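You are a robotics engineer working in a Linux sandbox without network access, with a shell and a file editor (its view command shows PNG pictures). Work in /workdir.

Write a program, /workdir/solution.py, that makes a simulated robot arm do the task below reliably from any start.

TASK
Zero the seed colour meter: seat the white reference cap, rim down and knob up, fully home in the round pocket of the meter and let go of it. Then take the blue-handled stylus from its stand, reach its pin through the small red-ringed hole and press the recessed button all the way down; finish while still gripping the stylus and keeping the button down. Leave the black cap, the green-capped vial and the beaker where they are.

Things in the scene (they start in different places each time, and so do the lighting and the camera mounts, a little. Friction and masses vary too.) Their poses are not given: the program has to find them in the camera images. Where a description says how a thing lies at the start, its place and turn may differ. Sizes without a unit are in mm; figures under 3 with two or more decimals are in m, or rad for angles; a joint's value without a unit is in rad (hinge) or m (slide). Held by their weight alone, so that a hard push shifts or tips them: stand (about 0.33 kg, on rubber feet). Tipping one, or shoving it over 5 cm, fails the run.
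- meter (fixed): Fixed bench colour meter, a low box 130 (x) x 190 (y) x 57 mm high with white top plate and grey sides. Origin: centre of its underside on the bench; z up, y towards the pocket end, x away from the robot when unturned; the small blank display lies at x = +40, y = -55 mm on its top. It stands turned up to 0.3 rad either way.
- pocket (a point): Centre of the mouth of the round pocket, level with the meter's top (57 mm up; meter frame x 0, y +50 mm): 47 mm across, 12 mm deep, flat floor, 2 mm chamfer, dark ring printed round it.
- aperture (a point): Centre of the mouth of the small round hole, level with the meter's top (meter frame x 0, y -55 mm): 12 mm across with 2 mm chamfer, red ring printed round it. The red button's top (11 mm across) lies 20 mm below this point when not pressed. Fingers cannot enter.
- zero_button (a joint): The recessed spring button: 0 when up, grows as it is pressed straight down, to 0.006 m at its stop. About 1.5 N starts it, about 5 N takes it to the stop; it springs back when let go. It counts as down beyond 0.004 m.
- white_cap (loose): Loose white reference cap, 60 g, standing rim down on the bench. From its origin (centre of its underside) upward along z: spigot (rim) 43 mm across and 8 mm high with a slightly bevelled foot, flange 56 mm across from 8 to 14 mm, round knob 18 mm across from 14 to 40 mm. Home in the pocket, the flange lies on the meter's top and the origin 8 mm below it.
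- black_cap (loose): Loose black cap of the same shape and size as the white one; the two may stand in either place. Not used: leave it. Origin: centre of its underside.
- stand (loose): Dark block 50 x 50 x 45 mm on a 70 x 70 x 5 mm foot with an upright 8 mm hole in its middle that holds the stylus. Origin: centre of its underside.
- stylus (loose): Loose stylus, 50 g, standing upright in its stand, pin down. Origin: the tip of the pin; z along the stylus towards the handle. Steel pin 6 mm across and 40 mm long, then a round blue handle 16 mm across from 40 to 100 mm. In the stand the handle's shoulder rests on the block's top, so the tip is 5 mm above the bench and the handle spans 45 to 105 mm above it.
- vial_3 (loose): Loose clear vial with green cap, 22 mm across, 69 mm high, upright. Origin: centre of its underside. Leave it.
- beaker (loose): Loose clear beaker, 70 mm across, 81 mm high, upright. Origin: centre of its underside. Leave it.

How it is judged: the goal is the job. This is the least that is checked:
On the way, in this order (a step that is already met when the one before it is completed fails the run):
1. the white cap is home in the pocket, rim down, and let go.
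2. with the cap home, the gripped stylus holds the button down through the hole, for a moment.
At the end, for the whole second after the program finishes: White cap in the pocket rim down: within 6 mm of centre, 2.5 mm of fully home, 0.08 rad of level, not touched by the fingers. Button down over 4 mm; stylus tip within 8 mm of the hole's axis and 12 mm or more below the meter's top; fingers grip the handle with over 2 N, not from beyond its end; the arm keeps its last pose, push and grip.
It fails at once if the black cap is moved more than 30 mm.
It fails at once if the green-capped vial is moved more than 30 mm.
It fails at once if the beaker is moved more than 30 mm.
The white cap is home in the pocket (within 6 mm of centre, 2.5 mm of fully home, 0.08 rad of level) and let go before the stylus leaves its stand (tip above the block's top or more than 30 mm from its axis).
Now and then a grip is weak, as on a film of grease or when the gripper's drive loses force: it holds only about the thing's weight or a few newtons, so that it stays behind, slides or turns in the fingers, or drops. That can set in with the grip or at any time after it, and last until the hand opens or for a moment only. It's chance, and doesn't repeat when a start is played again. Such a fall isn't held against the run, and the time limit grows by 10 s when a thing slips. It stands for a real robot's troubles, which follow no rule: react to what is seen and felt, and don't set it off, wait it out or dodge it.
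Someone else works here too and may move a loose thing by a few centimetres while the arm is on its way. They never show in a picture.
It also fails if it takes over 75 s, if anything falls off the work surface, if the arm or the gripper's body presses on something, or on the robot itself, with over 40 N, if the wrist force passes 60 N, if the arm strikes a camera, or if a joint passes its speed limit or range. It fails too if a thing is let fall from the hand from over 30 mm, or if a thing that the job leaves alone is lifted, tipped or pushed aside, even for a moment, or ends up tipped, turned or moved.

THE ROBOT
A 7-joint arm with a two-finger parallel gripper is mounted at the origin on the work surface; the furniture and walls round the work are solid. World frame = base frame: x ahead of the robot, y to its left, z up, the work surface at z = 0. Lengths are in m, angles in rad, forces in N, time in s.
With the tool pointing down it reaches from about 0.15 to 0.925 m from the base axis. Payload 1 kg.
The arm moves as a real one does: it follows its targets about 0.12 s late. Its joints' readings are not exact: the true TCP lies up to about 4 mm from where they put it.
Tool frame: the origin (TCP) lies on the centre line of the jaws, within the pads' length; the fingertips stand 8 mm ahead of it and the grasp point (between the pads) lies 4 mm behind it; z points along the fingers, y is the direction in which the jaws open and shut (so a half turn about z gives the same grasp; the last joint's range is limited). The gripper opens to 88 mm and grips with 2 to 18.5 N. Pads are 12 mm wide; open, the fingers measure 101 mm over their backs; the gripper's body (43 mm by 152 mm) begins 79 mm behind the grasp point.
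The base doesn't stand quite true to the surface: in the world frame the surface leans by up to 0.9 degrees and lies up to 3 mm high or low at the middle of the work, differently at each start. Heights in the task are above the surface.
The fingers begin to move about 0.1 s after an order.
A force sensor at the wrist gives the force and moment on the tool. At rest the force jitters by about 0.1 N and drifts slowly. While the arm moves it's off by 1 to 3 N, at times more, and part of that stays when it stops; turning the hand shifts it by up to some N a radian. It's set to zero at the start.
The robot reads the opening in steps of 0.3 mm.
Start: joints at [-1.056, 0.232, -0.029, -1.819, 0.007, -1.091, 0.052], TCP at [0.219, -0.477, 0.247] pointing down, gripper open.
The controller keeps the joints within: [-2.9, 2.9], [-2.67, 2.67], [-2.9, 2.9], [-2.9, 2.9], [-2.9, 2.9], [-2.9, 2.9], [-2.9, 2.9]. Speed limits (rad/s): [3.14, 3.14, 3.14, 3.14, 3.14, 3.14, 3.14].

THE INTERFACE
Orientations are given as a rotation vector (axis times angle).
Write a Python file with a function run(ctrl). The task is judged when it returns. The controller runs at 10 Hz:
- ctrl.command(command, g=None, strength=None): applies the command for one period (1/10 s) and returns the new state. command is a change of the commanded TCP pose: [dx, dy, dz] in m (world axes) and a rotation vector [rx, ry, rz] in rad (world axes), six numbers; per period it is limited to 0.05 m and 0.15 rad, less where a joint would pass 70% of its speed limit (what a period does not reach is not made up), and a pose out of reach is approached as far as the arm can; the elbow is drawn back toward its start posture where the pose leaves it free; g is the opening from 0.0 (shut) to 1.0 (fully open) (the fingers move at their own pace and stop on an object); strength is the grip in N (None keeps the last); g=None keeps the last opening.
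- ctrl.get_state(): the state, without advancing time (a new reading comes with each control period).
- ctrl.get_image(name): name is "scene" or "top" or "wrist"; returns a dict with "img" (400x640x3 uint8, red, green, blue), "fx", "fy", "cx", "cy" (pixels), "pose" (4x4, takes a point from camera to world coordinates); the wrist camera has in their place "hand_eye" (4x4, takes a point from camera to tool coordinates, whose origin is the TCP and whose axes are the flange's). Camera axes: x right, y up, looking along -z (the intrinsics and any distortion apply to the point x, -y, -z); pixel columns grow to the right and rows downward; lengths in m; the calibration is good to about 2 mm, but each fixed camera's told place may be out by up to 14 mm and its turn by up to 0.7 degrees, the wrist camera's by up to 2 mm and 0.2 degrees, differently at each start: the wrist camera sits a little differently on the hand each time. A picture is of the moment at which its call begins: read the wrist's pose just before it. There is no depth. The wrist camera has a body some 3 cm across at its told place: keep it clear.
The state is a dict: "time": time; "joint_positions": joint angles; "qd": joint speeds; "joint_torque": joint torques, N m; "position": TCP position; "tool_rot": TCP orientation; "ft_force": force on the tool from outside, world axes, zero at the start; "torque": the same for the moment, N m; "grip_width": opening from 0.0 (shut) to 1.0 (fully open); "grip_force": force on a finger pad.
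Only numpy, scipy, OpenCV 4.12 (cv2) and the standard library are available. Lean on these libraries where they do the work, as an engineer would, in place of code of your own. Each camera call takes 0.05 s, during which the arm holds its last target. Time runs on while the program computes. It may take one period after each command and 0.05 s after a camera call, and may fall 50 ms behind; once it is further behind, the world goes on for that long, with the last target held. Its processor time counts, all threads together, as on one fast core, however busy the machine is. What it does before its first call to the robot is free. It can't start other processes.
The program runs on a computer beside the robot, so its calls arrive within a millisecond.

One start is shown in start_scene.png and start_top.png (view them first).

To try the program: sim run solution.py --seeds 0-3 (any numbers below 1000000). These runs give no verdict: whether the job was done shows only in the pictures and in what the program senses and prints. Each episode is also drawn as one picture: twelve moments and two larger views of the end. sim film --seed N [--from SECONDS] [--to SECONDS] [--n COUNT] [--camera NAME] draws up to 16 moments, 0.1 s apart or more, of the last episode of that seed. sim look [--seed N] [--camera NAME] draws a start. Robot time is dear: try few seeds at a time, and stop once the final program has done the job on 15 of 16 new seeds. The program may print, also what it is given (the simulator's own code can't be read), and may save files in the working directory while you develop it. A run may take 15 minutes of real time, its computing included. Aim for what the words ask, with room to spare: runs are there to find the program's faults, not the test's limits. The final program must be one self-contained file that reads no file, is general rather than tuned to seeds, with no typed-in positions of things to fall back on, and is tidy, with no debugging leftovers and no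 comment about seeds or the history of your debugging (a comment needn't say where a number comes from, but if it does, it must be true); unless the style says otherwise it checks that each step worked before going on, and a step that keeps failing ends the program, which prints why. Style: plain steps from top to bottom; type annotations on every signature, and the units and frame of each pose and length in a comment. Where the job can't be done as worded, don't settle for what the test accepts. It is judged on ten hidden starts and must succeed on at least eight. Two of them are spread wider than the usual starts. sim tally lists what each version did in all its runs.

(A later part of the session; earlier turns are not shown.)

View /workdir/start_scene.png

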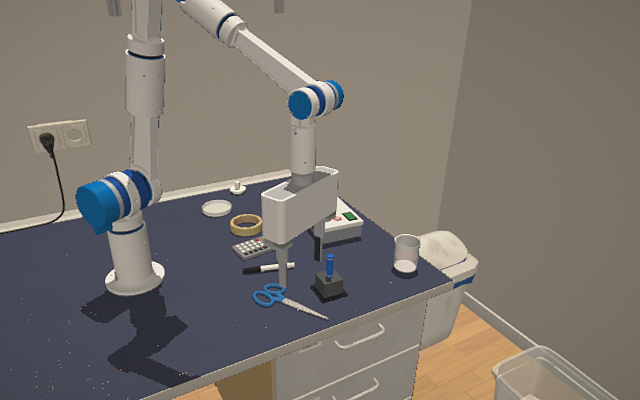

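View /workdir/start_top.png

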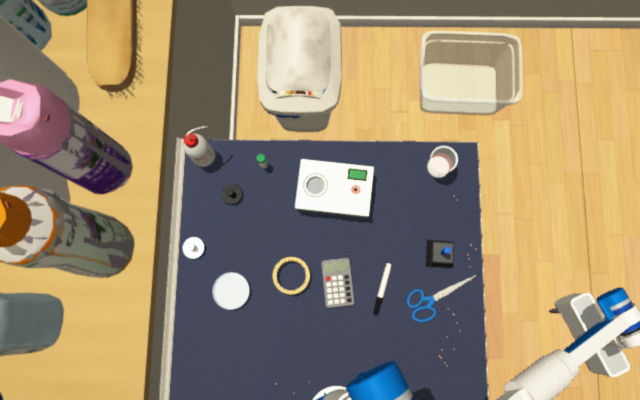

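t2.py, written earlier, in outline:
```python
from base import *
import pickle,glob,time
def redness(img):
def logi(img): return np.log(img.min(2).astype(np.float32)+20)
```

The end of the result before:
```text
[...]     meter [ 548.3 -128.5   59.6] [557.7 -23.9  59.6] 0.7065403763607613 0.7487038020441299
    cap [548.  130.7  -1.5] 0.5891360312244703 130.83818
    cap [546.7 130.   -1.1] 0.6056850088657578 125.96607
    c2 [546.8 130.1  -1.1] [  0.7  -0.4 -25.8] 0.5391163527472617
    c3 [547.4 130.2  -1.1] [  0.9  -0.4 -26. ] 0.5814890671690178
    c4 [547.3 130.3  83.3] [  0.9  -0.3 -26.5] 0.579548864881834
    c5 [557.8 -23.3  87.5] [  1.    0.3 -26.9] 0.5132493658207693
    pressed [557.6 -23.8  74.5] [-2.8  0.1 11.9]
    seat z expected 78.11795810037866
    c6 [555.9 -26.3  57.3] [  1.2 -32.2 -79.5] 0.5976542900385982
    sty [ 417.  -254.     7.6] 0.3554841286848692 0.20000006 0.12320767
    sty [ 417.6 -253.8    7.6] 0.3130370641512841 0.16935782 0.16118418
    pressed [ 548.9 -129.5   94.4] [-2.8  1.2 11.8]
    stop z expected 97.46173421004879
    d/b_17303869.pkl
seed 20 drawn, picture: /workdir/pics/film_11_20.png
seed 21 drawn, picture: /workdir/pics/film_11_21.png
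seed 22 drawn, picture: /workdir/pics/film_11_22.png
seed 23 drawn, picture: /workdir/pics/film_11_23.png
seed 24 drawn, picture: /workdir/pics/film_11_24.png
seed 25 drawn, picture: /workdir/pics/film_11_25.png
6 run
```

```bash
cd /workdir; python3 -c "
import cv2,numpy as np,pickle,glob
np.set_printoptions(precision=1,suppress=True,linewidth=200)
D,L=pickle.load(open('d/b_17293157.pkl','rb'))
A=np.hstack([D[k][0]['img'] for k in ('m','s0','s1')]);B=np.hstack([D[k][0]['img'] for k in ('s2','s3','s4')])
D,L=pickle.load(open('d/b_17245955.pkl','rb'))
H=[s for s in L if 'img' in s]
for s in H[:18]: print(round(s['time'],2),s['position']*1e3,round(s['grip_width']*88,1),round(s['grip_force'],1),s['ft_force'])
C=np.hstack([s['img'] for s in H[3:12]]);C=np.pad(C,((0,0),(0,120),(0,0)))
cv2.imwrite('m.png',np.vstack([A,B,C])[...,::-1])"
```

View /workdir/m.png

```text
5.96 [443.7 302.6  22.8] 17.6 18.5 [ 0.4 -0.2  0.3]
6.11 [443.8 302.6  22.8] 17.6 18.5 [ 0.2 -0.1  1.3]
6.26 [443.8 302.6  22.8] 17.6 18.5 [-0.  -0.1  1.6]
6.41 [443.9 302.7  22.8] 17.6 7.8 [ 0.5 -0.   0.9]
6.61 [442.8 302.1  23.3] 18.0 3.9 [ 0.3 -0.2 -0.6]
6.76 [442.2 301.7  36.6] 17.3 18.5 [ 0.2  0.7 -1.3]
6.91 [443.3 302.4  65.7] 17.3 18.5 [ 0.8 -0.2 -1.2]
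7.06 [444.3 303.   93.9] 17.3 18.5 [0.8 0.1 0.9]
7.21 [444.  302.8 106.2] 17.3 18.5 [0.8 0.1 0.2]
7.36 [443.3 302.4 107. ] 17.3 18.5 [ 0.3 -0.  -0.6]
7.51 [443.5 302.4 107.3] 17.3 18.5 [ 0.4 -0.  -0.4]
7.71 [443.7 302.2 107.5] 17.3 18.5 [ 0.3  0.2 -0.4]
7.86 [445.8 297.6 108.3] 17.3 18.5 [ 0.4  1.3 -0.5]
8.01 [450.  281.3 108.9] 17.3 18.5 [-0.2  0.9  0.2]
8.16 [456.6 257.  109.9] 17.3 18.5 [0.8 1.4 0.2]
8.31 [465.3 226.  111.4] 17.3 18.5 [-0.3  0.4 -0.1]
8.46 [475.1 189.9 113. ] 17.3 18.5 [ 0.5  0.5 -0. ]
8.61 [484.1 150.9 114. ] 17.3 18.5 [-0.2  0.5 -1.2]
```

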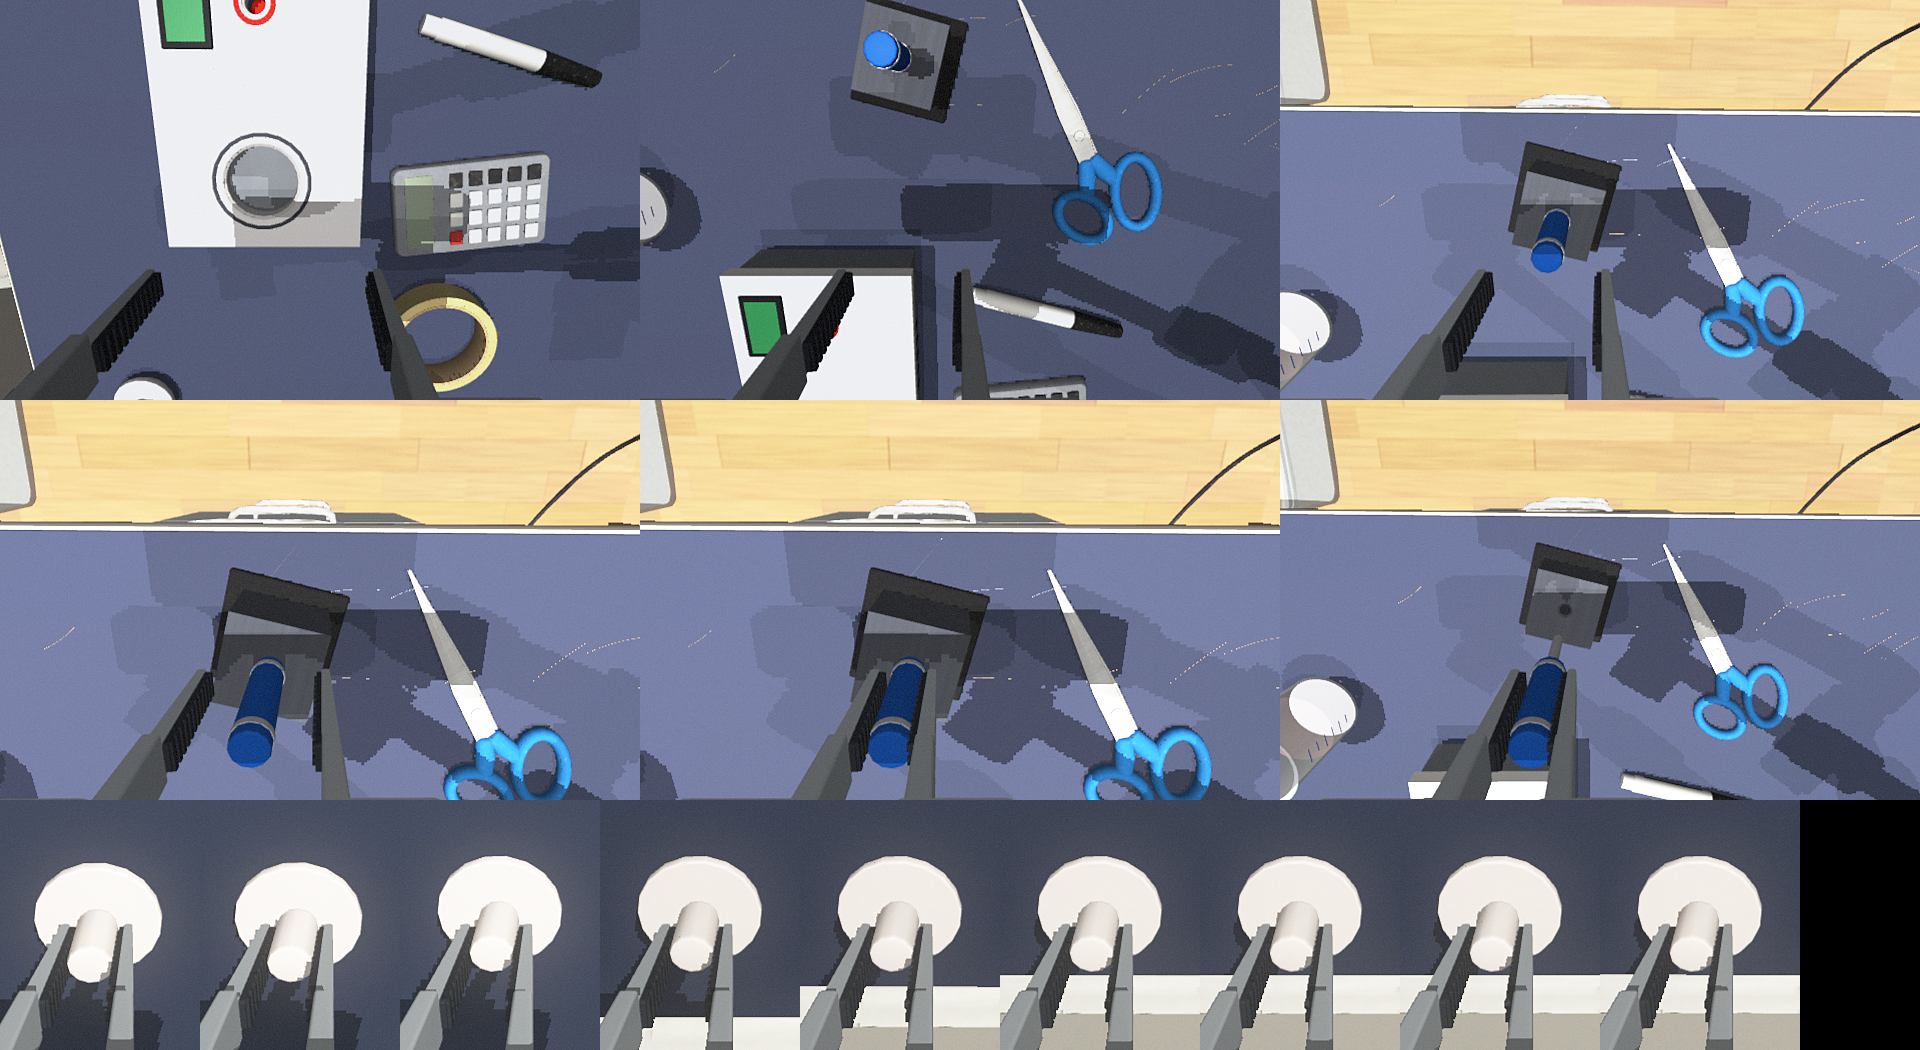

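```bash
cd /workdir; cat > t4.py <<'E'
from t2 import *
from scipy.optimize import least_squares
UP=np.array([0,0,1.])
A=np.linspace(0,2*np.pi,32,endpoint=False);CIR=np.stack([np.cos(A),np.sin(A),0*A],1)
HANDLE=np.vstack([.008*CIR+.04*UP,.008*CIR+.1*UP])
def bl(img):
    f=img.astype(np.float32); return (f[...,2]-f[...,0])/(f[...,2]+f[...,0]+20)
def sup(v,near):
    m=(bl(v.img)>.45).astype(np.uint8)
    n,lab,st,ce=cv2.connectedComponentsWithStats(cv2.dilate(m,np.ones((9,9),np.uint8)))
    k=min((i for i in range(1,n) if st[i,4]>500),key=lambda i:np.linalg.norm(ce[i]-v.project(near+.07*UP)))
    p=np.argwhere((lab==k)&(m>0))[:,::-1]
    return (p@CIR[:,:2].T).max(0)+.5,m
def res(v,h,tip,R=Rotation.identity()): return (v.project(tip+R.apply(HANDLE))@CIR[:,:2].T).max(0)-h
I=[]
for f in sorted(glob.glob('d/b_*')):
    D,L=pickle.load(open(f,'rb'));V={k:View(**x[0]) for k,x in D.items()}
    g=D['s2'][1]['position']-.064*UP;H={k:sup(V[k],g)[0] for k in ('s0','s1','s2')};print(f,g*1e3)
    for ks in (['s0'],['s1'],['s2'],['s0','s1'],['s0','s2']):
        r=least_squares(lambda p:np.concatenate([res(V[k],H[k],p[:3])+p[3] for k in ks]),np.r_[g,0],x_scale=[1e-3]*3+[1],loss='soft_l1');print('  ',ks,r.x[:3]*1e3,r.x[3].round(2),r.fun.std().round(2))
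    off=r.x[:3]-D['s2'][1]['position'];row=[]
    for k in ('s2','s3','s4','s5','s6'):
        t=D[k][1]['position']+off;h,m=sup(V[k],t)
        r=least_squares(lambda p:res(V[k],h,t+p[:3],Rotation.from_rotvec([p[3],0,0])),np.zeros(4),x_scale=[1e-3]*3+[.02],loss='soft_l1');print('    ',k,r.x*1e3,r.fun.std().round(2),end=' | ')
        if k=='s3':h0=h
        print(np.abs(h-h0).max().round(1) if k!='s2' else '')
        im=V[k].img.copy();im[m>0]=(255,0,0);row.append(im[240:390,210:310])
    I.append(np.vstack(row))
cv2.imwrite('m.png',cv2.resize(np.hstack(I)[...,::-1],None,fx=2,fy=2,interpolation=0))
for f in sorted(glob.glob('d/a_*')):
    D,L=pickle.load(open(f,'rb'));V={k:View(**x[0]) for k,x in D.items()}
    met=top_meter(V['top']);ap=met[0]+[0,-.04,0]
    for z in (.057,.060,.063):
        ap[2]=z;print(z,*[fit(V[k],redness(V[k].img),[(.012,0,0,1),(.0092,0,0,-1)],ap,.025,0)[0]*1e3 for k in ('m1','m2')])
E
python3 t4.py
```

View /workdir/m.png

```text
d/b_17245955.pkl [ 411.2 -272.     8.8]
   ['s0'] [ 419.8 -261.6  -56.7] 3.98 0.49
   ['s1'] [ 411.2 -271.7    9.7] -0.79 0.74
   ['s2'] [ 411.6 -269.6    6.1] 0.14 0.63
   ['s0', 's1'] [ 411.1 -270.9    8.2] -0.86 0.9
   ['s0', 's2'] [ 411.  -270.9    8.1] -0.94 0.79
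     s2 [  1.2   1.1  -5.1 -34.9] 0.44 | 
     s3 [  0.9   0.9  -5.3 -40.6] 0.31 | 0.0
     s4 [  0.5   0.7  -4.1 -29.1] 0.37 | 1.0
     s5 [  0.8   2.   -5.2 -24.8] 0.6 | 2.8
     s6 [  0.5   2.1  -3.9 -10.6] 0.64 | 3.0
d/b_17246604.pkl [ 492.3 -219.5    7.6]
   ['s0'] [ 489.2 -219.7   27.8] -2.66 0.24
   ['s1'] [ 491.  -220.9   12. ] -1.07 0.86
   ['s2'] [ 490.9 -221.2   11.1] -1.54 0.67
   ['s0', 's1'] [ 490.5 -219.9   10.3] -0.85 0.99
   ['s0', 's2'] [ 490.8 -220.     9.6] -0.83 1.01
     s2 [ 0.3  1.5  0.5 27.1] 0.62 | 
     s3 [ 1.2  1.5 -0.4 15.9] 0.52 | 0.0
     s4 [ 1.3  1.2 -0.4 13.1] 0.38 | 1.4
     s5 [ 1.2  1.6 -0.6 17. ] 0.61 | 2.4
     s6 [ 1.2  1.7  0.  22.1] 0.59 | 1.0
d/b_17251521.pkl [ 417.9 -308.5   11.8]
   ['s0'] [ 422.7 -303.6  -26. ] 2.08 0.36
   ['s1'] [ 418.  -307.5   12.1] -0.89 0.72
   ['s2'] [ 418.3 -306.5   10.2] -0.3 0.58
   ['s0', 's1'] [ 417.6 -307.4   11.8] -1.02 0.83
   ['s0', 's2'] [ 417.8 -307.4   11.6] -0.98 0.8
     s2 [  1.3   1.4  -4.8 -27.9] 0.41 | 
     s3 [  0.7   1.4  -5.6 -39. ] 0.34 | 0.0
     s4 [  0.7   1.6  -5.7 -37.1] 0.34 | 0.7
     s5 [  0.6   2.3  -5.5 -23.3] 0.5 | 1.7
     s6 [ 0.4  2.3 -3.8 -6.8] 0.52 | 1.7
d/b_17261851.pkl [ 475.3 -267.6    3.8]
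   ['s0'] [ 479.6 -264.4  -29.3] 2.17 0.17
   ['s1'] [ 474.7 -267.8    6.4] -1.02 0.4
   ['s2'] [ 474.7 -267.4    5.3] -1.18 0.33
   ['s0', 's1'] [ 474.7 -267.1    4.9] -0.82 0.47
   ['s0', 's2'] [ 474.7 -267.1    4.9] -0.94 0.41
     s2 [ 0.6  1.9 -2.6  0.1] 0.42 | 
     s3 [ 0.3  1.4 -2.  -3.6] 0.26 | 0.0
     s4 [ 0.3  1.7 -1.7  2.2] 0.28 | 1.0
     s5 [-1.  -0.5 10.5 79.9] 2.4 | 12.0
     s6 [ 0.2  2.  -0.5 18.3] 1.07 | 4.6
d/b_17293157.pkl [ 425.2 -321.5    6.5]
   ['s0'] [ 432.3 -319.5  -32.1] 1.67 0.61
   ['s1'] [ 427.7 -313.8   -5.7] -0.65 0.77
   ['s2'] [ 427.5 -312.9   -4.9] 0.05 0.66
   ['s0', 's1'] [ 426.2 -317.2    1.6] -1.61 0.96
   ['s0', 's2'] [ 426.1 -317.2    1.1] -1.75 0.82
     s2 [  2.3   4.3 -10.1 -41.5] 0.39 | 
     s3 [  2.1   4.4  -9.3 -34. ] 0.53 | 0.0
     s4 [  1.8   4.6  -8.2 -21.1] 0.6 | 1.1
     s5 [ 1.7  4.7 -7.5 -9.9] 0.81 | 2.9
     s6 [ 1.5  5.4 -6.2  9.7] 0.57 | 1.8
d/b_17303869.pkl [ 418.4 -254.2    7.7]
   ['s0'] [ 421.7 -252.3  -17.5] 1.46 0.29
   ['s1'] [ 417.1 -254.7   10.2] -1.11 0.53
   ['s2'] [ 417.2 -253.5    7.9] -0.59 0.42
   ['s0', 's1'] [ 417.1 -254.1    8.8] -0.99 0.53
   ['s0', 's2'] [ 417.  -254.1    8.8] -0.98 0.43
     s2 [ 0.2  1.7 -0.8 16.4] 0.37 | 
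     s3 [ 2.3  1.5 -0.1 16.1] 0.36 | 0.0
     s4 [ 2.5  1.6 -1.2  6.8] 0.3 | 1.0
     s5 [ 2.6  2.1 -1.1 14. ] 0.31 | 1.0
     s6 [ 2.4  2.1 -0.4 21.4] 0.58 | 1.9
d/b_516.pkl [ 443.1 -274.4   11.3]
   ['s0'] [ 448.2 -269.1  -22.8] 2.01 0.23
   ['s1'] [ 443.2 -271.8    8.3] -0.81 0.71
   ['s2'] [ 443.  -272.8   10.3] -0.8 0.48
   ['s0', 's1'] [ 442.6 -273.2   11.2] -1.17 0.64
   ['s0', 's2'] [ 442.8 -273.2   10.9] -1.03 0.54
     s2 [ 0.7  1.9 -2.7 -0.4] 0.52 | 
     s3 [ 0.9  1.8 -2.9 -6.1] 0.43 | 0.0
     s4 [  10.    28.4  -74.3 -167.8] 3.2 | 40.2
     s5 [  193.      7.9   -55.3 -1553.8] 4.3 | 241.4
     s6 [ 18.8 118.7 -37.6 744.8] 1.59 | 82.2
0.057 [ 520.3 -163.8   57. ] [ 521.9 -161.2   57. ]
0.06 [ 519.9 -163.8   60. ] [ 521.6 -162.6   60. ]
0.063 [ 519.4 -163.8   63. ] [ 521.2 -164.    63. ]
0.057 [ 525.4 -102.6   57. ] [ 527.  -100.8   57. ]
0.06 [ 525.2 -102.4   60. ] [ 526.6 -102.2   60. ]
0.063 [ 524.8 -102.4   63. ] [ 526.3 -103.6   63. ]
0.057 [618.8   3.2  57. ] [620.4   4.2  57. ]
0.06 [618.4   3.2  60. ] [620.2   2.8  60. ]
0.063 [618.2   3.3  63. ] [619.9   1.4  63. ]
```

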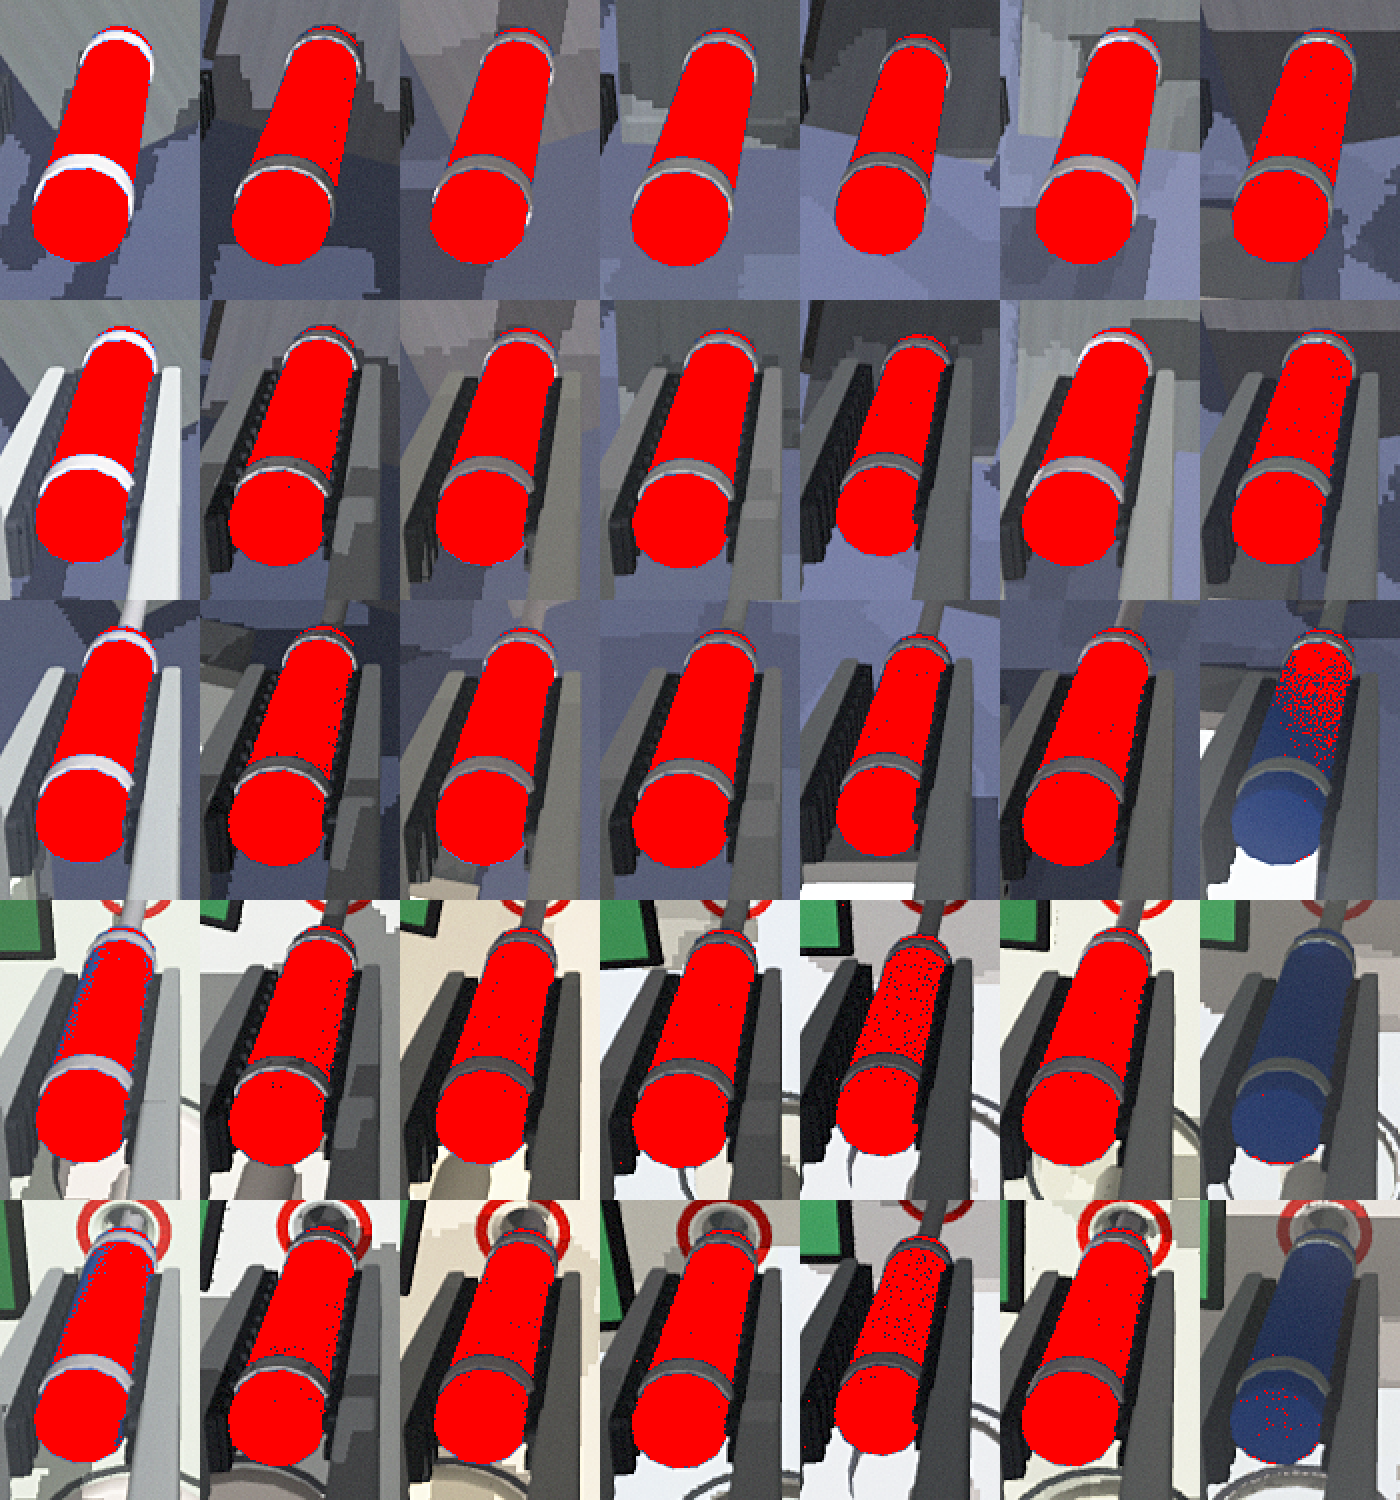

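```bash
cd /workdir; cat > solution.py <<'E'
"""Zero the seed colour meter: seat the white cap, then hold the button down with the stylus.

The top camera finds things roughly, the wrist camera measures them, and the wrist
force guides the two insertions.

Lengths are in m, angles in rad and forces in N. Points, offsets and rotations are in
the world frame unless their comment names another.
"""

from collections.abc import Callable, Sequence
from dataclasses import dataclass
from typing import Any

import cv2
import numpy as np
from scipy.optimize import least_squares
from scipy.spatial.transform import Rotation

Array = np.ndarray
X, Y, Z = np.eye(3)  # world axes

# Meter (m, meter frame).
METER_HALF_SIZE = np.array([0.065, 0.095])
METER_HEIGHT = 0.057
POCKET_Y, APERTURE_Y = 0.050, -0.055
DARK_RING = (0.030, 0.032)  # inner and outer radius
RED_RING = (0.0092, 0.012)  # inner and outer radius
CAP_HOME_DEPTH = 0.008  # cap's origin below the meter's top
BUTTON_DEPTH = 0.020  # free button below the meter's top
BUTTON_TRAVEL = 0.006

# Cap (m, cap frame).
FLANGE_RADIUS, FLANGE_BOTTOM, FLANGE_TOP = 0.028, 0.008, 0.014
KNOB_RADIUS, KNOB_TOP = 0.009, 0.040
CAP_GRIP_HEIGHT = 0.027  # where the TCP goes

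# Stylus (m, stylus frame).
HANDLE_RADIUS = 0.008
BLUE_BOTTOM, HANDLE_TOP = 0.047, 0.100  # the blue part above the lower steel band
STYLUS_GRIP_HEIGHT = 0.064  # where the TCP goes
TIP_IN_STAND = 0.005  # m above the bench

# Tool orientations (tool to world). The jaws open along x and the camera is on the
# right, which turns the hand's narrow side to the wall on the left. The caps stand
# near that wall, so there the hand also leans away from it.
UPRIGHT = Rotation.from_matrix(np.column_stack([-Y, -X, -Z]))
LEANING = Rotation.from_rotvec(0.15 * X) * UPRIGHT

# Region searched in the top picture (m, world): the bench within reach ahead.
SEARCH_CENTRE = 0.48 * X
SEARCH_HALF_SIZE = (0.30, 0.45)
MAP_STEP = 0.002  # m per cell of a bird's-eye map


class StepFailed(Exception):
    """A step did not work; the message says why."""


# ---------------------------------------------------------------------------- pictures


@dataclass
class View:
    """A picture together with the calibration of the camera that took it."""

    img: Array  # red, green, blue as float32
    focal: Array  # fx, fy (pixels)
    centre: Array  # cx, cy (pixels)
    axes: Array  # 3x3, camera to world
    eye: Array  # camera position (m, world)

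    def project(self, points: Array) -> Array:
        """Pixels (column, row) of points (m, world)."""
        local = (points - self.eye) @ self.axes
        return self.centre + self.focal * [-1, 1] * local[..., :2] / local[..., 2:]

    def sample(self, channel: Array, points: Array) -> Array:
        """Values of a one-channel picture at a 2-D array of points (m, world)."""
        pixels = self.project(points).astype(np.float32)
        return cv2.remap(channel, pixels, None, cv2.INTER_LINEAR,
                         borderMode=cv2.BORDER_REPLICATE)

    def towards_eye(self, point: Array) -> Array:
        """Unit vector from a point (m, world) to the camera."""
        return (self.eye - point) / np.linalg.norm(self.eye - point)

    def whiteness(self) -> Array:
        return self.img.min(axis=2) / 255

    def log_whiteness(self) -> Array:
        return np.log(self.whiteness() + 0.08)

    def redness(self) -> Array:
        red, green = self.img[..., 0], self.img[..., 1]
        return (red - green) / (red + green + 40)

    def blueness(self) -> Array:
        red, blue = self.img[..., 0], self.img[..., 2]
        return (blue - red) / (blue + red + 30)


def circle(count: int) -> Array:
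    """Level unit vectors, evenly spread round the compass."""
    angles = np.linspace(0, 2 * np.pi, count, endpoint=False)
    return np.outer(np.cos(angles), X) + np.outer(np.sin(angles), Y)


def level_grid(centre: Array, half_size: Sequence[float]) -> Array:
    """Cells (m, world) of a level map round a centre."""
    xs, ys = (MAP_STEP * np.arange(-n, n + 1) for n in np.round(np.divide(half_size, MAP_STEP)))
    return centre + xs[:, None, None] * X + ys[None, :, None] * Y


def band_mean(values: Array, radii: tuple[float, float]) -> Array:
    """For each cell of a map, the mean of the cells between two radii (m) from it."""
    distance = np.linalg.norm(level_grid(np.zeros(3), [radii[1]] * 2), axis=2)
    band = (distance >= radii[0]) & (distance <= radii[1])
    return cv2.filter2D(values, -1, band / band.sum())


def find_spot(view: View, channel: Array, cells: Array, inner: tuple[float, float],
              outer: tuple[float, float]) -> tuple[Array, float]:
    """The cell (m, world) whose inner band stands out most from an even outer band, and by how much."""
    values = view.sample(channel, cells)
    around = band_mean(values, outer)
    spread = np.sqrt(np.maximum(band_mean(values**2, outer) - around**2, 0))
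    contrast = band_mean(values, inner) - around - spread
    return cells.reshape(-1, 3)[contrast.argmax()], float(contrast.max())


def search(score: Callable[[Array], Array], guess: Array, spans: Sequence[Array]) -> tuple[Array, float]:
    """The best point (m, world) within plus or minus each span (m, world) of a guess, and its score."""
    for step in (0.001, 0.00025):  # m
        points = guess[None]
        for span in spans:
            shares = np.linspace(-1, 1, 2 * round(np.linalg.norm(span) / step) + 1)
            points = (points[:, None] + np.outer(shares, span)).reshape(-1, 3)
        scores = score(points)
        guess = points[scores.argmax()]
        spans = [span / np.linalg.norm(span) * step for span in spans]
    return guess, float(scores.max())


def edge_steps(view: View, channel: Array, points: Array, normals: Array) -> Array:
    """How much a channel falls over 1 mm along the normals at the points (m, world)."""
    return view.sample(channel, points - 0.0005 * normals) - view.sample(channel, points + 0.0005 * normals)


def fit_ring(view: View, channel: Array, radii: tuple[float, float], guess: Array,
             spans: Sequence[Array]) -> tuple[Array, float]:
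    """Centre (m, world) of a level ring that is high in the channel, and the strength of its edges."""
    rim = circle(60)
    outline, normals = np.vstack([radii[0] * rim, radii[1] * rim]), np.vstack([-rim, rim])

    def score(centres: Array) -> Array:
        steps = edge_steps(view, channel, centres[:, None] + outline, normals)
        return np.sqrt(np.maximum(steps, 0)).mean(axis=1)

    return search(score, guess, spans)


def fit_cap(view: View, guess: Array, spans: Sequence[Array]) -> tuple[Array, float]:
    """Origin (m, world) of an upright cap, and how much of its outline shows (0 to 1)."""
    rim, facing = circle(40), view.towards_eye(guess)
    near = rim[rim @ facing > 0]
    side = np.cross(Z, facing) / np.linalg.norm(facing[:2])
    sides = np.tile([side, -side], (10, 1))
    side_heights = np.linspace(FLANGE_TOP, KNOB_TOP, len(sides))[:, None]
    edges = [(rim, FLANGE_RADIUS, FLANGE_TOP), (near, FLANGE_RADIUS, FLANGE_BOTTOM),
             (rim, KNOB_RADIUS, KNOB_TOP), (near, KNOB_RADIUS, FLANGE_TOP),
             (sides, KNOB_RADIUS, side_heights)]
    outline = np.vstack([radius * out + height * Z for out, radius, height in edges])
    normals = np.vstack([out for out, _, _ in edges])
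    channel = view.log_whiteness()
    flange = len(rim) + len(near)

    def score(origins: Array) -> Array:
        steps = np.abs(edge_steps(view, channel, origins[:, None] + outline, normals))
        shown = steps / (steps + 0.1)
        return np.sqrt(shown[:, :flange].mean(axis=1) * shown[:, flange:].mean(axis=1))

    return search(score, guess, spans)


def extents(pixels: Array) -> Array:
    """How far a set of pixels reaches in each direction of the picture: its convex outline."""
    return (pixels @ circle(32)[:, :2].T).max(axis=0)


def seen_handle(view: View, near: Array) -> Array:
    """Extents of the blue patch nearest to a point (m, world)."""
    blue = view.blueness()
    column, row = view.project(near)
    rows, columns = np.indices(blue.shape)
    distance = np.hypot(columns - column, rows - row)  # pixels
    disc = cv2.getStructuringElement(cv2.MORPH_ELLIPSE, (5, 5))
    peak = cv2.erode(blue, disc)[distance < 40].max(initial=0)
    if peak < 0.3:
        raise StepFailed("the stylus's handle is not to be seen")
    # Glare off the meter pales the blue, so the threshold follows the peak.
    mask = cv2.morphologyEx((blue > 0.66 * peak).astype(np.uint8), cv2.MORPH_OPEN, disc)
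    _, labels = cv2.connectedComponents(cv2.dilate(mask, disc, iterations=3))  # bridges the upper band
    label = labels[mask > 0][distance[mask > 0].argmin()]
    return extents(np.argwhere((labels == label) & (mask > 0))[:, ::-1]) + 0.5


def expected_handle(view: View, tip: Array, lean: Rotation) -> Array:
    """Extents of the handle of a stylus with this tip (m, world) and lean (stylus to world)."""
    rim = HANDLE_RADIUS * circle(32)
    ends = np.vstack([rim + BLUE_BOTTOM * Z, rim + HANDLE_TOP * Z])
    return extents(view.project(tip + lean.apply(ends)))
E
cat > t5.py <<'E'
import solution as S
from solution import *
import pickle,glob,time
np.set_printoptions(precision=1,suppress=True,linewidth=200)
def mk(d): return View(cv2.GaussianBlur(d['img'].astype(np.float32),(0,0),.7),d['focal'],d['centre'],d['pose'][:3,:3],d['pose'][:3,3])
I0=Rotation.identity()
if __name__=='__main__':
 I=[]
 for f in sorted(glob.glob('d/b_*')):
    D,L=pickle.load(open(f,'rb'));V={k:mk(x[0]) for k,x in D.items()};P={k:x[1]['position'] for k,x in D.items()}
    print(f)
    for k in ('c1','c2','c3','c4','c5'):
        g=(P['c2'] if k=='c1' else P[k])-.027*Z;c,s=fit_cap(V[k],g,[.004*X,.004*Y,.01*V[k].towards_eye(g)]);print(' ',k,(c-g)*1e3,round(s,2),end='')
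    v=V['m'];g=P['c5']*[1,1,0]+.06*Z;pk,s=fit_ring(v,-v.log_whiteness(),DARK_RING,g,[.004*X,.004*Y,.01*v.towards_eye(g)])
    print('\n  pk',pk*1e3,s)
    for k in ('c6','m'):
      for dz,r in ((-.009,.03),(0,.03)):
        t=time.time();c,s=fit_cap(V[k],pk+dz*Z,[r*X,r*Y]);print(' ',k,(c-pk)*1e3,round(s,2),round(time.time()-t,2),end='')
    c,s=fit_cap(V['c6'],pk-.008*Z,[.003*X,.003*Y,.012*V['c6'].towards_eye(pk)]);print(' free',(c-pk)*1e3,round(s,2))
    u=V['c6'].project(pk).astype(int);I.append(D['c6'][0]['img'][u[1]-70:u[1]+70,u[0]-70:u[0]+70])
    g=P['s2']-.064*Z;H={k:seen_handle(V[k],g+.08*Z) for k in ('s0','s1','s2')}
    def res(p,ks):
        if len(p)>3:S.BLUE_BOTTOM=p[3]
        return np.concatenate([expected_handle(V[k],p[:3],I0)-H[k] for k in ks])
    r=least_squares(res,np.r_[g,.047],args=(['s0','s1','s2'],),x_scale=1e-3,loss='soft_l1');print('  all',r.x*1e3,r.fun.mean().round(2),r.fun.std().round(2),end='');S.BLUE_BOTTOM=.047
    for ks in (['s1'],['s2'],['s0','s1']):
        r=least_squares(res,g,args=(ks,),x_scale=1e-3,loss='soft_l1');print(ks,r.x*1e3,r.fun.std().round(2),end='')
    h0=seen_handle(V['s3'],P['s3']+.015*Z);print('\n  ',[(lambda d:(float(d.min().round(1)),float(d.max().round(1))))(seen_handle(V[k],P[k]+.015*Z)-h0) for k in ('s4','s5','s6')])
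 cv2.imwrite('m.png',cv2.resize(np.hstack(I)[...,::-1],None,fx=2,fy=2))
E
python3 t5.py
```

View /workdir/m.png

```text
d/b_17245955.pkl
  c1 [ 0.6 -0.7  1.8] 0.63  c2 [ 1.  -0.8  1.8] 0.56  c3 [-0.5 -0.7  1.4] 0.61  c4 [-0.3 -0.8 -4.7] 0.63  c5 [ 0.   0.6 -6.3] 0.57
  pk [524.8   3.3  59.1] 0.6755527257919312
  c6 [ 0.2 -1.3 -9. ] 0.5 0.08  c6 [-1.2 -3.7  0. ] 0.51 0.06  m [ 1.8  4.  -9. ] 0.28 0.06  m [-1.5 -6.5  0. ] 0.3 0.06 free [-0.3 -2.5 -5.1] 0.51
  all [ 411.  -271.1    7.9   49.1] 0.24 0.77['s1'] [ 412.  -268.7    3.8] 0.45['s2'] [ 411.6 -269.4    6.1] 0.63['s0', 's1'] [ 411.1 -270.8    7.4] 0.84
   [(-0.7, 0.0), (-1.0, 0.0), (-1.8, 1.0)]
d/b_17246604.pkl
  c1 [0.6 0.  0.9] 0.77  c2 [ 1.  -0.4  1.6] 0.7  c3 [-0.2 -0.2  1.4] 0.73  c4 [-0.2 -0.1  1.2] 0.73  c5 [-0.1  0.5  0.4] 0.67
  pk [631.1 -39.   58.3] 0.7302464842796326
  c6 [-1.2 -0.3 -9. ] 0.64 0.05  c6 [-1.8 -1.5  0. ] 0.6 0.05  m [-3.8  2.  -9. ] 0.32 0.05  m [-1.8 -5.   0. ] 0.31 0.04 free [-1.4 -0.7 -7. ] 0.64
  all [ 491.1 -219.9    8.9   49.4] 0.37 1.01['s1'] [ 492.2 -217.4    4.5] 0.45['s2'] [ 492.  -217.8    6.5] 0.55['s0', 's1'] [ 490.8 -219.8    9.5] 0.95
   [(-1.0, 0.2), (-1.0, 0.0), (-0.8, 0.4)]
d/b_17251521.pkl
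  c1 [ 0.6 -0.8  1.5] 0.72  c2 [ 0.7 -1.   1.8] 0.67  c3 [-0.5 -0.7  1.4] 0.71  c4 [-0.5 -1.   1.4] 0.69  c5 [-0.4 -0.6  1.2] 0.65
  pk [546.5 -26.5  62.5] 0.7270978093147278
  c6 [-0.5 -0.8 -9. ] 0.6 0.05  c6 [-1.5 -3.2  0. ] 0.6 0.04  m [ 3.8 -1.3 -9. ] 0.39 0.05  m [-2.  -4.5  0. ] 0.43 0.05 free [-0.3 -1.7 -5.1] 0.62
  all [ 417.9 -307.4   11.    49.6] 0.39 0.86['s1'] [ 418.9 -304.2    5.3] 0.3['s2'] [ 418.6 -305.3    8.8] 0.33['s0', 's1'] [ 417.8 -307.    10.3] 0.9
   [(-1.0, 0.3), (-1.4, 0.3), (-1.4, 1.0)]
d/b_17261851.pkl
  c1 [ 0.6 -0.6  1.5] 0.73  c2 [ 0.8 -0.1  1.2] 0.69  c3 [-0.7 -0.2  1. ] 0.71  c4 [-0.5  0.2  0. ] 0.63  c5 [-0.6  0.2  0.4] 0.65
  pk [623.  134.8  53.9] 0.7434974312782288
  c6 [-2.2  0.3 -9. ] 0.62 0.06  c6 [-2.8 -1.3  0. ] 0.61 0.05  m [-4.2 -0.5 -9. ] 0.39 0.05  m [-1.5 -4.3  0. ] 0.44 0.05 free [-2.3 -0.1 -7.5] 0.62
  all [ 474.7 -267.2    4.2   50.1] 0.29 0.53['s1'] [ 475.8 -263.8   -1.7] 0.25['s2'] [ 475.6 -264.3    1.1] 0.28['s0', 's1'] [ 474.8 -266.9    3.8] 0.63
   [(-0.7, 0.7), (-0.9, 0.3), (-1.3, 0.6)]
d/b_17293157.pkl
  c1 [ 0.8 -0.5  1.3] 0.68  c2 [ 0.9 -0.2  0.6] 0.65  c3 [1.5 0.  0. ] 0.69  c4 [ 1.6  0.4 -0.6] 0.66  c5 [ 1.6  0.3 -0.4] 0.63
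  pk [485.9 -30.2  57.6] 0.7681151032447815
  c6 [ 2.   0.3 -9. ] 0.61 0.05  c6 [ 1.2 -1.3  0. ] 0.6 0.05  m [ 4.  2. -9.] 0.37 0.05  m [-2.8 -4.   0. ] 0.41 0.05 free [ 1.8 -0.7 -5.3] 0.61
  all [ 426.2 -317.1   -0.4   52.1] 0.39 0.84['s1'] [ 428.4 -311.1  -11.5] 0.46['s2'] [ 427.7 -312.1   -5.8] 0.52['s0', 's1'] [ 426.2 -317.1   -0.4] 1.11
   [(0.0, 1.0), (-1.0, 0.2), (-1.4, 1.0)]
d/b_17303869.pkl
  c1 [ 0.5 -0.7  1.7] 0.68  c2 [ 0.7 -0.9  2. ] 0.68  c3 [ 1.  -0.7  1.4] 0.67  c4 [ 1.1 -0.3  1.2] 0.69  c5 [1.  0.4 0.2] 0.63
  pk [558.  -23.5  58.1] 0.7408446073532104
  c6 [-2.2  1.  -9. ] 0.61 0.06  c6 [-2.8 -1.   0. ] 0.58 0.05  m [-2.  2. -9.] 0.38 0.05  m [-2.8 -5.2  0. ] 0.42 0.05 free [ -1.9   1.5 -10.9] 0.63
  all [ 417.  -254.1    8.1   49.8] 0.31 0.62['s1'] [ 418.4 -250.7    1.9] 0.31['s2'] [ 417.8 -251.6    5.5] 0.37['s0', 's1'] [ 417.2 -253.9    7.5] 0.72
   [(-1.0, 0.7), (-0.9, 0.2), (-1.1, 0.6)]
d/b_516.pkl
  c1 [ 0.6 -0.3  1.1] 0.65  c2 [ 0.9 -0.1  0.8] 0.61  c3 [ 0.2 -0.4  0.6] 0.63  c4 [ 0.2 -0.4  0.6] 0.61  c5 [ 0.1 -0.5  1. ] 0.59
  pk [530.3 -58.7  62.1] 0.6297186613082886
  c6 [ 0.5 -1.3 -9. ] 0.62 0.05  c6 [-2. -3.  0.] 0.58 0.05  m [ 1.  3. -9.] 0.29 0.05  m [-2.  -7.5  0. ] 0.32 0.05 free [  0.8  -0.8 -10.9] 0.63
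  all [ 442.9 -273.2   10.    49.9] 0.63 1.26['s1'] [ 444.2 -269.1    2.4] 0.31['s2'] [ 443.5 -271.1    8. ] 0.25['s0', 's1'] [ 443.2 -272.5    8.3] 1.44
   [(-16.9, 1.0), (-7.1, 0.0), (-22.5, 1.0)]
```

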